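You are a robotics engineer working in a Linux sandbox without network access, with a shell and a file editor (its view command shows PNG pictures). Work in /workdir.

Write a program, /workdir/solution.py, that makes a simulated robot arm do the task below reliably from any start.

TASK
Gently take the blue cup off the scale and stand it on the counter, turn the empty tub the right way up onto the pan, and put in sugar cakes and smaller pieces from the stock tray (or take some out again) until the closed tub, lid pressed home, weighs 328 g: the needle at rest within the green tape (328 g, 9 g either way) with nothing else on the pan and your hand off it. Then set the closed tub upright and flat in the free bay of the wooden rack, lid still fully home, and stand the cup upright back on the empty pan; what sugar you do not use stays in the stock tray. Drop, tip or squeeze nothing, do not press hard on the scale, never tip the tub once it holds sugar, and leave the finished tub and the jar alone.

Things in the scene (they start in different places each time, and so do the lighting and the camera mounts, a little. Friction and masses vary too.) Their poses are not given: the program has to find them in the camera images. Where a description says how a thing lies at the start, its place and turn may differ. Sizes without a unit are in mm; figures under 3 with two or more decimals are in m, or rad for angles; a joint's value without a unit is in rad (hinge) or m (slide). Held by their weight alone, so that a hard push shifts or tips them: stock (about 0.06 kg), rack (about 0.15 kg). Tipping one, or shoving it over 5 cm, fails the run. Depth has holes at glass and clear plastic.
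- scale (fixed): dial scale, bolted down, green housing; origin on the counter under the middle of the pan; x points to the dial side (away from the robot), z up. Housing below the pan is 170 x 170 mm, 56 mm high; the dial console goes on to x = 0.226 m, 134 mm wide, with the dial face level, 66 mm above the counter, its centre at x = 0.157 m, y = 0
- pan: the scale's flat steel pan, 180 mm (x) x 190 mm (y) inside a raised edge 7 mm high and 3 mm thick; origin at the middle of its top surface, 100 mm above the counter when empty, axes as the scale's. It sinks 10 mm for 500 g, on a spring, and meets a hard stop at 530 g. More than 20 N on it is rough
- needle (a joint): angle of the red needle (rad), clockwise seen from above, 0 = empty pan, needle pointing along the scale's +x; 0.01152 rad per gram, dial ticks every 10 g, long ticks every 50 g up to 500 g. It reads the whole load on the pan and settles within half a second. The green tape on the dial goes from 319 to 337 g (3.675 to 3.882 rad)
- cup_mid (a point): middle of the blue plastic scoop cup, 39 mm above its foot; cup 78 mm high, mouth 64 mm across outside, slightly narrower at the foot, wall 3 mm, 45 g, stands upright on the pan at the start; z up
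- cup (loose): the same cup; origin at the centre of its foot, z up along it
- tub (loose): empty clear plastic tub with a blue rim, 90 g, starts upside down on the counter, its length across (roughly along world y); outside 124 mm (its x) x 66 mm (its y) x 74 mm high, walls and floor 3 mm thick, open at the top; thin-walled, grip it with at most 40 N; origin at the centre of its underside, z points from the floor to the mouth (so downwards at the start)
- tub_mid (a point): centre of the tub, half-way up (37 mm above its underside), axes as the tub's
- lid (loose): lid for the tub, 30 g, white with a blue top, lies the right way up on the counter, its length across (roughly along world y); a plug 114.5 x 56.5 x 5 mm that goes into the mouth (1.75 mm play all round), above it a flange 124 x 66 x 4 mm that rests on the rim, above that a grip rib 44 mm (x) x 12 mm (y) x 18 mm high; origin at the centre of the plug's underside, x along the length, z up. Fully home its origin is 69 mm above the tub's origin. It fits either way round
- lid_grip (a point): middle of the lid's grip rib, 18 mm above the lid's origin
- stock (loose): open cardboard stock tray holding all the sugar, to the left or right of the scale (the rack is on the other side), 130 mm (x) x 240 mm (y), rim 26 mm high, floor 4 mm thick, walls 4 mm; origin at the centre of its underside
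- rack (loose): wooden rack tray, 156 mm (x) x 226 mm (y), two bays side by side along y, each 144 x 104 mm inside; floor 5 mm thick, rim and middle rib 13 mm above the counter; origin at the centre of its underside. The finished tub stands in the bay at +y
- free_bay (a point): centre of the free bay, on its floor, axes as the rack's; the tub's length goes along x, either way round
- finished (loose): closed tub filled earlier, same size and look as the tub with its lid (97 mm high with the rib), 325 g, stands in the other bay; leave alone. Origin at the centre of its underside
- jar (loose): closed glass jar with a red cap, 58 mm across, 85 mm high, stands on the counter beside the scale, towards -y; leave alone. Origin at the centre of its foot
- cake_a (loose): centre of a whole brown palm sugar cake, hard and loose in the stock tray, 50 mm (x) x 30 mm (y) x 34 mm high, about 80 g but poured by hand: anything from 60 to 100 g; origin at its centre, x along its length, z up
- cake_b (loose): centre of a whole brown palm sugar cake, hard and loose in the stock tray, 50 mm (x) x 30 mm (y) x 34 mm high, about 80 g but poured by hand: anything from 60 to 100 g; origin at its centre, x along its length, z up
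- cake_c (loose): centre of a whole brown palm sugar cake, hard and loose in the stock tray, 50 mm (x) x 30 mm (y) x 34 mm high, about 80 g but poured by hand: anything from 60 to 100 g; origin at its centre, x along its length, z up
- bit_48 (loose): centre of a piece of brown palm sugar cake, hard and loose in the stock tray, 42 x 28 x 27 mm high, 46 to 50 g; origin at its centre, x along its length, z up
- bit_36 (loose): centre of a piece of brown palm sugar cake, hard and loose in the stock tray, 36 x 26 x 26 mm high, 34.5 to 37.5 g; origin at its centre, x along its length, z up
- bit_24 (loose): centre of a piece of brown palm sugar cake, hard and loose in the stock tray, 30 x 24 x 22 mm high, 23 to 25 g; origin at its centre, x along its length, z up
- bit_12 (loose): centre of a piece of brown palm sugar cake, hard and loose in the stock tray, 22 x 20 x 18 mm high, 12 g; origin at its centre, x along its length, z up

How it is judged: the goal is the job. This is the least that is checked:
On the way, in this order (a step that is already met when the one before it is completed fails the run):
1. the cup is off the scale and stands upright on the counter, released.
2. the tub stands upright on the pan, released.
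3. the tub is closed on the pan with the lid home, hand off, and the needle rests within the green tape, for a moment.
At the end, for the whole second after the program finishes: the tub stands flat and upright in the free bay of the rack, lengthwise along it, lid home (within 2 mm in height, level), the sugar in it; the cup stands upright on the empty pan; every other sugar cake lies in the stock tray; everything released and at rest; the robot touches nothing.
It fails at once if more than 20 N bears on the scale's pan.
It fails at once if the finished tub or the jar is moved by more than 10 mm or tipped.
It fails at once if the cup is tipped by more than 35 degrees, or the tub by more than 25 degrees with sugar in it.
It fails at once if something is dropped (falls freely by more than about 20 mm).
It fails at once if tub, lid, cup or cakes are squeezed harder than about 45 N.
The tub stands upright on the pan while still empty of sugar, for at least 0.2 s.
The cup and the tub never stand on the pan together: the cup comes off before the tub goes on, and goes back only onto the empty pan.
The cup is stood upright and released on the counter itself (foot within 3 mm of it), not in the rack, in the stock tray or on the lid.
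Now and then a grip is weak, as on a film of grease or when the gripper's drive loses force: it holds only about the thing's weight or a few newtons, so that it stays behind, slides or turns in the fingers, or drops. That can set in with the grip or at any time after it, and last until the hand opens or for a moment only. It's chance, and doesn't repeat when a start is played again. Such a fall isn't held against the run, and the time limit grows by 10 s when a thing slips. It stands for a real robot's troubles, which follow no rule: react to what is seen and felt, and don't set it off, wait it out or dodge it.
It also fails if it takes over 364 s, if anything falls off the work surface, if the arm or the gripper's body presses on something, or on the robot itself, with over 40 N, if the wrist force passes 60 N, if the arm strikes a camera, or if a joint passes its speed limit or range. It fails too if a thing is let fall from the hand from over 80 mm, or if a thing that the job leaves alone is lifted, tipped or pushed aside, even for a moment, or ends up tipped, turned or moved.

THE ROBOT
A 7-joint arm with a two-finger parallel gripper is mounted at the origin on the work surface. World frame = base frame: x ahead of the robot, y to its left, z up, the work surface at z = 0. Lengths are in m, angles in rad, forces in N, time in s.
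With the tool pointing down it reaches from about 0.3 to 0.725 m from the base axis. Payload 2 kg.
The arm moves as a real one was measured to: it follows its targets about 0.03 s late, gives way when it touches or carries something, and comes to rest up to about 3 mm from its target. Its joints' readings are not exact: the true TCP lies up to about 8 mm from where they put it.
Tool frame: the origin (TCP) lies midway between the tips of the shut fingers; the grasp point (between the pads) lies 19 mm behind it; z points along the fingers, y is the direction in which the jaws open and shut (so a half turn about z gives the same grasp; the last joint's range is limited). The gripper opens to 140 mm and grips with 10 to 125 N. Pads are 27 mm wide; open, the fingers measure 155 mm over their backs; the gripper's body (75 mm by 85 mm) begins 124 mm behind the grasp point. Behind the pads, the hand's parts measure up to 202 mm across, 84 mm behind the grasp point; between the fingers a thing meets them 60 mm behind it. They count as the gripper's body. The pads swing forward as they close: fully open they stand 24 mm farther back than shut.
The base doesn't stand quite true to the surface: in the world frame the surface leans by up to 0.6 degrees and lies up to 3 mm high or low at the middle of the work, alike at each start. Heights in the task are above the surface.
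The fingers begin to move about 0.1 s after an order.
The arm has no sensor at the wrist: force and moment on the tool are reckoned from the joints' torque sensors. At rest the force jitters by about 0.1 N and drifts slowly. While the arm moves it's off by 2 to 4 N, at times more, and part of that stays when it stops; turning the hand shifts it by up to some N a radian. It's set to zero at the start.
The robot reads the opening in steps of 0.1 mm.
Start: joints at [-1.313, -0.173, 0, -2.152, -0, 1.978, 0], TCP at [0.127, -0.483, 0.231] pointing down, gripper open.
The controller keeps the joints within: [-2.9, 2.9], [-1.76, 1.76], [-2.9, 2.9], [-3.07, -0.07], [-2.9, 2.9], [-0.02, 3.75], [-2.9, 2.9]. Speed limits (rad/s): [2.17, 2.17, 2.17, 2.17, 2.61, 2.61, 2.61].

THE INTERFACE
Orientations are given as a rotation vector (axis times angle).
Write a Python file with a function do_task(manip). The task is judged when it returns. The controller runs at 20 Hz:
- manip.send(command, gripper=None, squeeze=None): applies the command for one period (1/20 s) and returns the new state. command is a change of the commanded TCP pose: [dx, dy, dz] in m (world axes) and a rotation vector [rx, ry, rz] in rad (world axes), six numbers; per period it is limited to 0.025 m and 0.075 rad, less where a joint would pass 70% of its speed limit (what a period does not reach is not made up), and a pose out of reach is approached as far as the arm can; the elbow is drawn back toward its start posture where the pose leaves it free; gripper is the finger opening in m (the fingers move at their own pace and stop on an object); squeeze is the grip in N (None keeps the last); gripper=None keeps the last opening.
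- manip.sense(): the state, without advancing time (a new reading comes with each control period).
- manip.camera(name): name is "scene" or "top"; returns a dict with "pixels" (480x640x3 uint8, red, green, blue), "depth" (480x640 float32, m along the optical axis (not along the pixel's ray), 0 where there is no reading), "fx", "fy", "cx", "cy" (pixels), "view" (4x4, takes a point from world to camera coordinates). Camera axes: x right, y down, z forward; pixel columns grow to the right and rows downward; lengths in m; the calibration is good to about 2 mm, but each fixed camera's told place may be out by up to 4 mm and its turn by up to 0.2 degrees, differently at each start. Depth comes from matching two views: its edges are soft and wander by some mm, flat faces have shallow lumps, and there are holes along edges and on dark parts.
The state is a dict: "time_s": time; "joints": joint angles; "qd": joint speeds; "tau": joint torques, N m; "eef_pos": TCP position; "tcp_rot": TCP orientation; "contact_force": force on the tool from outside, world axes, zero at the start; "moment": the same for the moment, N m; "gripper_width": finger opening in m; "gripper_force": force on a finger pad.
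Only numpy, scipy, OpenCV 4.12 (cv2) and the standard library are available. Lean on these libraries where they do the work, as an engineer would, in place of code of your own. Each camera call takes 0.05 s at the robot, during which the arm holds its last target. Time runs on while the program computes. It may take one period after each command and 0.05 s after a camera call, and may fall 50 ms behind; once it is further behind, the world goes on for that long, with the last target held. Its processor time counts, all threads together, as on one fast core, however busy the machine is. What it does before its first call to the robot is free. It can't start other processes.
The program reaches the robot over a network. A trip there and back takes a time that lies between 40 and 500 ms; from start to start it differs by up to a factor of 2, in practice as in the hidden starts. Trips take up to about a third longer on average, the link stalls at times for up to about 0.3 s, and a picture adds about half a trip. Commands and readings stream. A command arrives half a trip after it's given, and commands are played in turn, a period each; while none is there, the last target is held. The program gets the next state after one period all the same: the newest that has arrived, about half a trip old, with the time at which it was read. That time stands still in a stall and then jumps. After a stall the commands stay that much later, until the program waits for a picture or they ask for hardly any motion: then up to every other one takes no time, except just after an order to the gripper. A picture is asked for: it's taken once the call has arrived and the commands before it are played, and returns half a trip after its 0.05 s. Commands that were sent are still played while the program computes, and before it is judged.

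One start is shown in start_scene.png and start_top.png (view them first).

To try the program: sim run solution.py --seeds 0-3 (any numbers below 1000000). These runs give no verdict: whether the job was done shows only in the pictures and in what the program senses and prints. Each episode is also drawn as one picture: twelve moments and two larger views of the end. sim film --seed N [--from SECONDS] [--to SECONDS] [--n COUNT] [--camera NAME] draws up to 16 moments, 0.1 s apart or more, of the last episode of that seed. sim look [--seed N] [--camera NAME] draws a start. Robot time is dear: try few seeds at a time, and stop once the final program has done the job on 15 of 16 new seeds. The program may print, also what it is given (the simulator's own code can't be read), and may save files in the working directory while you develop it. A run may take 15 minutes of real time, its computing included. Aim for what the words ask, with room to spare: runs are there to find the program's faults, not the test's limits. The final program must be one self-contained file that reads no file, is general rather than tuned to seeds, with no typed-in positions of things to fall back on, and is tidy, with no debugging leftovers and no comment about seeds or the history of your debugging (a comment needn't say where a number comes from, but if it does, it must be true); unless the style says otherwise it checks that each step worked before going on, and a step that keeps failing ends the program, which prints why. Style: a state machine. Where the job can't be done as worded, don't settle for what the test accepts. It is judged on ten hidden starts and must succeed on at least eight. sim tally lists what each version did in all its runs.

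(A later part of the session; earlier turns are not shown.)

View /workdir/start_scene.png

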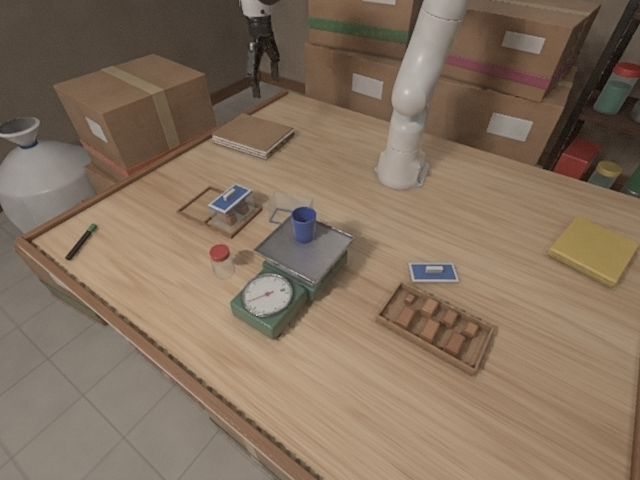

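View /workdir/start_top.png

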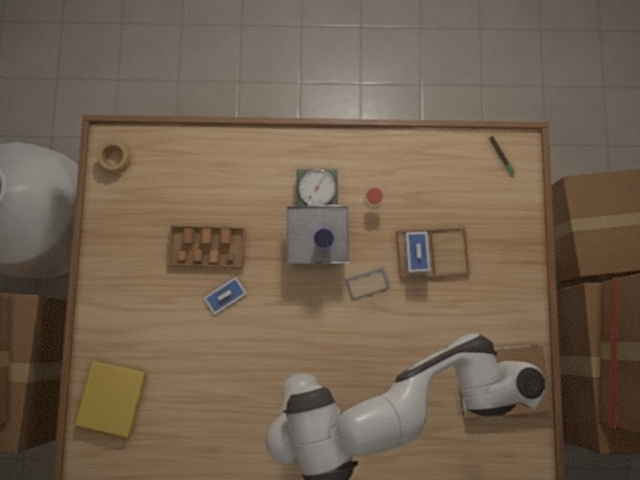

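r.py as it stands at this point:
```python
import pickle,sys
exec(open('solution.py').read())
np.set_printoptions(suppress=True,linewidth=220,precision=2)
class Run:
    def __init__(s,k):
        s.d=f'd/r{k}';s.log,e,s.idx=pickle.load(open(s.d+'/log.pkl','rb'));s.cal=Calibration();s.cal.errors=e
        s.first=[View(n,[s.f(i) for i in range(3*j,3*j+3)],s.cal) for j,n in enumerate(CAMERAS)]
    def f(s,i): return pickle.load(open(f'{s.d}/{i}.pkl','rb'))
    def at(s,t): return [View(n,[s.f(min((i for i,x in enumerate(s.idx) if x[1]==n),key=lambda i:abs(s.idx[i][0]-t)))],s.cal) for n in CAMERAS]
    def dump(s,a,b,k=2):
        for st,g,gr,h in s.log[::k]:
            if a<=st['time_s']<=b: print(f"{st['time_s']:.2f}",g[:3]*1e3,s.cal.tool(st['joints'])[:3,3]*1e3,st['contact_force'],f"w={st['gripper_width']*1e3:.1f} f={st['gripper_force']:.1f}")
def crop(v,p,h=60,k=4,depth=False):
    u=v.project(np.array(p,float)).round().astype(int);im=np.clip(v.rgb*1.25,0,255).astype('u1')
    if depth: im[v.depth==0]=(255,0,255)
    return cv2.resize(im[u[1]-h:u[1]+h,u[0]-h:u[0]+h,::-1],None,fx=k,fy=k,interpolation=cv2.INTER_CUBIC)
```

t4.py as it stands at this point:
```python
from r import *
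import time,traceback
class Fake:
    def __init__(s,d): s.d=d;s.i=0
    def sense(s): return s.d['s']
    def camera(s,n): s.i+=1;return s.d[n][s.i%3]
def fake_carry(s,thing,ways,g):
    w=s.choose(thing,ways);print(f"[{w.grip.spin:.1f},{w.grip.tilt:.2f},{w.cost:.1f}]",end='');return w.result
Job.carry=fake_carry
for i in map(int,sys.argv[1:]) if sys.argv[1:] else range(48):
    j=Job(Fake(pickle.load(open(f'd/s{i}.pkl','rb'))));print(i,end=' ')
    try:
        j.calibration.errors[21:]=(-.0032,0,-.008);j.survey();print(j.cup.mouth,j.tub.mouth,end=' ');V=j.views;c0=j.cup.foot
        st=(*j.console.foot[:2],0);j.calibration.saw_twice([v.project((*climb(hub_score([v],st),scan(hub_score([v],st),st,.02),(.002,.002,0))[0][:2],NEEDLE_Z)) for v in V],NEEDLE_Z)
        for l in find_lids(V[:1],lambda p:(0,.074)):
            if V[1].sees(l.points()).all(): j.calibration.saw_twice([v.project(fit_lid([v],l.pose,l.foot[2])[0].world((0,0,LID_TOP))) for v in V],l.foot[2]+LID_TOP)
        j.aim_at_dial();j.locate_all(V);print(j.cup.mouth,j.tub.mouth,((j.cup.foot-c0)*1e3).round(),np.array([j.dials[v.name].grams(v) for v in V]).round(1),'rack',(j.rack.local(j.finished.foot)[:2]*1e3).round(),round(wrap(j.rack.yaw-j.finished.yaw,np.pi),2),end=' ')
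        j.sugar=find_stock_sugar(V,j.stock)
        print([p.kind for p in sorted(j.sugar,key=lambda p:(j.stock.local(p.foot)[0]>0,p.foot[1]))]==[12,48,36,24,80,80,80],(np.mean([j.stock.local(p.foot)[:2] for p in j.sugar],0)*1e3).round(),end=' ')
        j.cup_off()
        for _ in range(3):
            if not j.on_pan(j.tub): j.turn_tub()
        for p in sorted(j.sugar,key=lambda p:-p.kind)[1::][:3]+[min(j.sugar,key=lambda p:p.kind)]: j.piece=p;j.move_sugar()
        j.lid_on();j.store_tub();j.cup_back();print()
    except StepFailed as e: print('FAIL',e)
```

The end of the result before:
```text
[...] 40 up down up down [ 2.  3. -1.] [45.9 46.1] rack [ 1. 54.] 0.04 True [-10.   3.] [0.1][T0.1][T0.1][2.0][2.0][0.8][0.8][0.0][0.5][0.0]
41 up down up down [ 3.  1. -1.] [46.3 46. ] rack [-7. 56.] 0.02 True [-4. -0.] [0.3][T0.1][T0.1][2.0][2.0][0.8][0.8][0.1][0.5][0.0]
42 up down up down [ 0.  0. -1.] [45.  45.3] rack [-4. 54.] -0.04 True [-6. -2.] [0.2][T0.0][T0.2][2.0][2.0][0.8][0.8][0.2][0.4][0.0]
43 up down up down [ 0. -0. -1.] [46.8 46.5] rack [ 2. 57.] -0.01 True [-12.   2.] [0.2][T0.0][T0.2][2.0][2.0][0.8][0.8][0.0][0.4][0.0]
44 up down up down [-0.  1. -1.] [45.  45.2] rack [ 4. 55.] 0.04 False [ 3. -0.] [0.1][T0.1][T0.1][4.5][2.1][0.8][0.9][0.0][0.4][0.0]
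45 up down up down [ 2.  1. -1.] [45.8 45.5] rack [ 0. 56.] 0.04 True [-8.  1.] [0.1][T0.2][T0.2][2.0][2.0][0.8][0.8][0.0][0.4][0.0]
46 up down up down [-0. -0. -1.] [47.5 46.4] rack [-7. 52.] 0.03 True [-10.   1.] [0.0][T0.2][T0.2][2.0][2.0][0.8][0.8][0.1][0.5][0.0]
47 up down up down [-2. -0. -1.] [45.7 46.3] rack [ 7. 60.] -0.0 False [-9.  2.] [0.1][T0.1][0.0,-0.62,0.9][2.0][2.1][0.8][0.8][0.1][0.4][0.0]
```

```bash
cd /workdir; python3 - <<'E'
import sys
s=open('t4.py').read();s=s[:s.index('        j.cup_off()')]+'''
        row=[];print([(p.kind,*(j.stock.local(p.foot)[:2]*1e3).round().astype(int).tolist(),[round(float(fit_sugar(V,replace(p,size=z))[1]),2) for z in SUGAR_SIZE.values()]) for p in j.sugar])
        for v in V:
            if i in(8,20):
                P=j.scale.world(np.array([[(DIAL_X-x,-y,NEEDLE_Z) for y in np.linspace(-.075,.075,300)] for x in np.linspace(-.075,.075,300)]))
                row.append(np.dstack([v.sample(v.rgb[...,c].copy(),P) for c in(2,1,0)]).clip(0,255).astype('u1'))
                n=v.sample(v.cue('needle')-j.dials[v.name].blank,P);row.append(cv2.applyColorMap(np.clip((n+.05)*900,0,255).astype('u1'),cv2.COLORMAP_TURBO))
            else:
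                u=v.project(j.stock.foot).round().astype(int);im=crop(v,j.stock.foot,60,5)
                for b in j.sugar+[j.stock]: cv2.polylines(im,[np.int32(((v.project(b.points(2))-u+60.5)*5)[[1,3,7,5]])],True,(0,255,0))
                row.append(im[100:500])
        rows.append(np.hstack(row))
    except StepFailed as e: print(e)
cv2.imwrite('pics/a.png',np.vstack(rows))
'''
sys.argv=['',24,44,47,8,20];rows=[];exec(s)
E
```

View /workdir/pics/a.png

```text
24 up down up down [-1. -1. -1.] [45.2 45.4] rack [-3. 55.] -0.02 False [-6.  5.] [(80, 30, 4, [0.69, 0.72, 0.68, 0.6, 0.48]), (80, 30, -53, [0.63, 0.67, 0.63, 0.54, 0.42]), (48, -30, -23, [0.55, 0.78, 0.77, 0.59, 0.51]), (80, 28, 68, [0.49, 0.5, 0.54, 0.53, 0.44]), (36, -34, 28, [0.38, 0.5, 0.63, 0.68, 0.53]), (12, -39, 80, [0.37, 0.35, 0.52, 0.64, 0.69]), (24, -29, -68, [0.24, 0.16, 0.29, 0.4, 0.44])]
44 up down up down [-0.  1. -1.] [45.  45.2] rack [ 4. 55.] 0.04 False [ 3. -0.] [(80, 29, 5, [0.83, 0.72, 0.67, 0.59, 0.48]), (80, 30, -55, [0.64, 0.68, 0.66, 0.59, 0.47]), (48, -32, -23, [0.58, 0.82, 0.81, 0.64, 0.5]), (36, 35, 61, [0.52, 0.63, 0.63, 0.61, 0.53]), (24, -37, 28, [0.41, 0.5, 0.67, 0.66, 0.56]), (12, -39, 81, [0.42, 0.43, 0.48, 0.71, 0.69]), (80, 37, -100, [0.35, 0.39, 0.45, 0.47, 0.38])]
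47 up down up down [-2. -0. -1.] [45.7 46.3] rack [ 7. 60.] -0.0 False [-9.  2.] [(80, 30, 2, [0.73, 0.74, 0.64, 0.53, 0.43]), (80, 27, -57, [0.61, 0.66, 0.58, 0.48, 0.37]), (48, 29, 60, [0.59, 0.68, 0.6, 0.47, 0.41]), (36, -33, -23, [0.45, 0.76, 0.79, 0.64, 0.46]), (24, -37, 27, [0.35, 0.38, 0.56, 0.64, 0.51]), (12, -35, 77, [0.28, 0.36, 0.48, 0.66, 0.71]), (80, -42, -70, [0.28, 0.28, 0.27, 0.25, 0.43])]
8 up down up down [-1. -0. -1.] [46.1 52.2] rack [-3. 52.] -0.04 True [-8. -2.] [(80, 28, -3, [1.02, 0.84, 0.71, 0.56, 0.47]), (80, 29, 57, [0.85, 0.79, 0.76, 0.62, 0.46]), (80, 28, -63, [0.78, 0.67, 0.66, 0.57, 0.48]), (48, -34, -29, [0.69, 0.92, 0.92, 0.73, 0.52]), (36, -34, 25, [0.44, 0.71, 0.93, 0.85, 0.61]), (24, -35, 78, [0.32, 0.5, 0.78, 0.97, 0.78]), (12, -37, -80, [0.21, 0.28, 0.38, 0.48, 0.8])]
20 up down up down [-0.  1. -1.] [46.2 50.1] rack [-8. 50.] 0.0 True [-9. -1.] [(80, 28, -1, [1.01, 0.87, 0.78, 0.64, 0.52]), (80, 26, 58, [0.88, 0.78, 0.69, 0.58, 0.49]), (80, 28, -61, [0.9, 0.84, 0.74, 0.63, 0.54]), (48, -35, -26, [0.56, 0.93, 0.93, 0.75, 0.59]), (36, -38, 26, [0.37, 0.62, 0.81, 0.88, 0.67]), (24, -38, 78, [0.32, 0.32, 0.72, 0.96, 0.84]), (12, -35, -79, [0.24, 0.16, 0.26, 0.35, 0.47])]
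```

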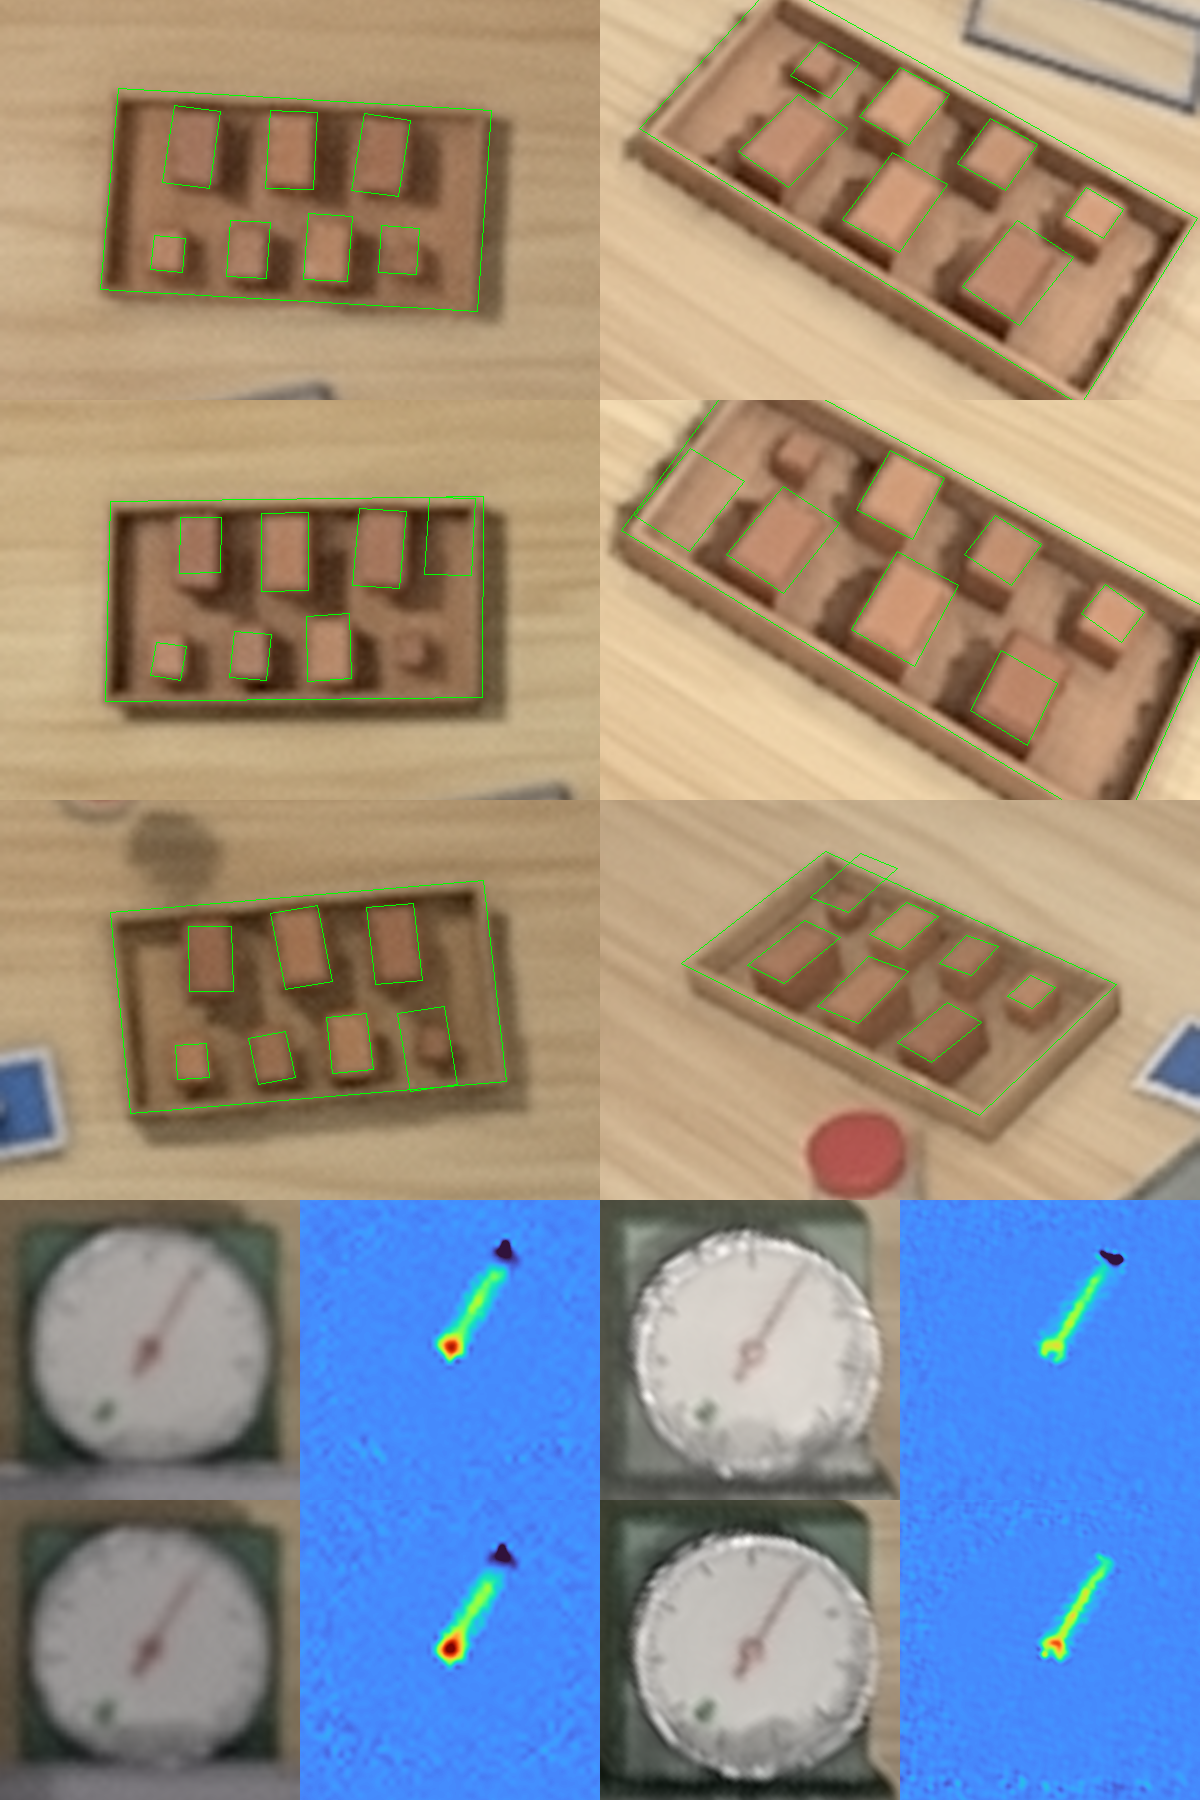

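```bash
cd /workdir; python3 - <<'E'
import sys
s=open('t4.py').read();s=s[:s.index('        j.sugar=find')]+'''
        out[i]=(j.calibration.errors,j.stock,j.scale)
    except StepFailed as e: print(e)
pickle.dump(out,open('d/cal.pkl','wb'))
'''
sys.argv=[''];out={};exec(s.replace('print(','(lambda *a,**k:0)('))
E
cat > t5.py <<'E'
import r
from r import *
from multiprocessing import Pool
C=pickle.load(open('d/cal.pkl','rb'))
def one(a):
    i,shrink,wc,wh=a
    d=pickle.load(open(f'd/s{i}.pkl','rb'));cal=Calibration();cal.errors,stock,sc=C[i];V=[View(n,d[n],cal) for n in CAMERAS]
    D=np.array([k['depth'] for k in d['scene']]);D=(D.sum(0)/np.maximum((D>0).sum(0),1)).astype('f4');v=V[1]
    ring=stock.world(outline(*STOCK_SIZE[:2],0,.05,(30,30)));bias=np.median(v.sample(D,ring,0)-v.range_of(ring))
    def ss(views,piece):
        face,start=(piece.size[0]-shrink,piece.size[1]-shrink,piece.top),piece.pose
        edge=contrast(views,"light",outline(*face,-0.0017,(7,6)),outline(*face,0.0017,(7,6)),start,0.2)
        col=contrast(views[:1],"red",outline(*face,-0.004,(5,4)),outline(*face,0.004,(5,4)),start,0.2)
        pts=outline(*face,-.007,(4,3))
        def f(p):
            P=placed(pts,p);dd=v.sample(D,P,0);e=np.clip(np.abs(dd-bias-v.range_of(P)-.004),0,.03)*(dd>0)
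            return edge(p)+wc*col(p)-wh*e.mean(1)
        return f
    r.sugar_score=ss;T=[]
    def lsa(t,**k): T.append(t);return linear_sum_assignment(t,**k)
    r.linear_sum_assignment=lsa
    try: su=find_stock_sugar(V,stock)
    except StepFailed: return -2,0
    ok=[p.kind for p in sorted(su,key=lambda p:(stock.local(p.foot)[0]>0,p.foot[1]))]==[12,48,36,24,80,80,80]
    t=T[0];a,b=linear_sum_assignment(t,maximize=True)
    m=min(t[x,b[x]]+t[y,b[y]]-t[x,b[y]]-t[y,b[x]] for x in range(7) for y in range(7) if SUGAR_KINDS[b[x]]!=SUGAR_KINDS[b[y]])
    return (m if ok else -1),t[a,b].min()
with Pool(4) as P:
  for cfg in((.002,1,0),(.003,1,0),(.002,1,15),(.002,2,15),(.002,2,30),(.003,2,15)):
    o=np.array(P.map(one,[(i,*cfg) for i in range(48)]));print(cfg,np.sort(o[:,0])[:8],np.median(o[:,0]).round(2),o[:,1].min().round(2))
E
python3 t5.py
cat > t6.py <<'E'
from r import *
import r
C=pickle.load(open('d/cal.pkl','rb'))
S=[]
for i in range(48):
    d=pickle.load(open(f'd/s{i}.pkl','rb'));cal=Calibration();cal.errors,stock,sc=C[i];S.append([View(n,d[n],cal) for n in CAMERAS])
for cue,a,b in(('needle',.003,.007),('needle',.004,.009),('needle',.0045,.008),('ruddy',.004,.009),('ruddy',.005,.012)):
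    r.hub_score=lambda views,start:contrast(views,cue,circle(a,NEEDLE_Z),circle(b,NEEDLE_Z),start,1.)
    o=[]
    for i,V in enumerate(S):
        o.append([Dial(v,C[i][2]).grams(v) for v in V])
    o=np.array(o);print(cue,a,b,o.mean(0),o.std(0),o.min(0),o.max(0))
E
python3 t6.py
```

```text
(0.002, 1, 0) [-1.    0.1   0.11  0.12  0.12  0.13  0.14  0.16] 0.21 0.39
(0.003, 1, 0) [-1.    0.05  0.11  0.13  0.14  0.14  0.15  0.15] 0.2 0.41
(0.002, 1, 15) [0.08 0.1  0.11 0.13 0.14 0.14 0.15 0.16] 0.24 0.28
(0.002, 2, 15) [0.11 0.13 0.13 0.13 0.14 0.15 0.16 0.16] 0.24 0.36
(0.002, 2, 30) [0.07 0.07 0.09 0.12 0.13 0.14 0.15 0.15] 0.23 0.2
(0.003, 2, 15) [0.07 0.07 0.11 0.11 0.13 0.14 0.14 0.14] 0.21 0.37
needle 0.003 0.007 [45.87 46.07] [0.92 1.36] [43.59 43.59] [47.99 52.22]
needle 0.004 0.009 [46.24 45.88] [1.15 0.69] [42.5  44.56] [48.29 48.18]
needle 0.0045 0.008 [46.22 45.93] [1.15 0.64] [42.29 44.35] [49.13 47.38]
ruddy 0.004 0.009 [46.14 45.73] [1.33 0.61] [42.35 44.3 ] [48.32 46.91]
ruddy 0.005 0.012 [45.86 45.6 ] [1.36 0.88] [42.27 42.92] [48.54 47.51]
```

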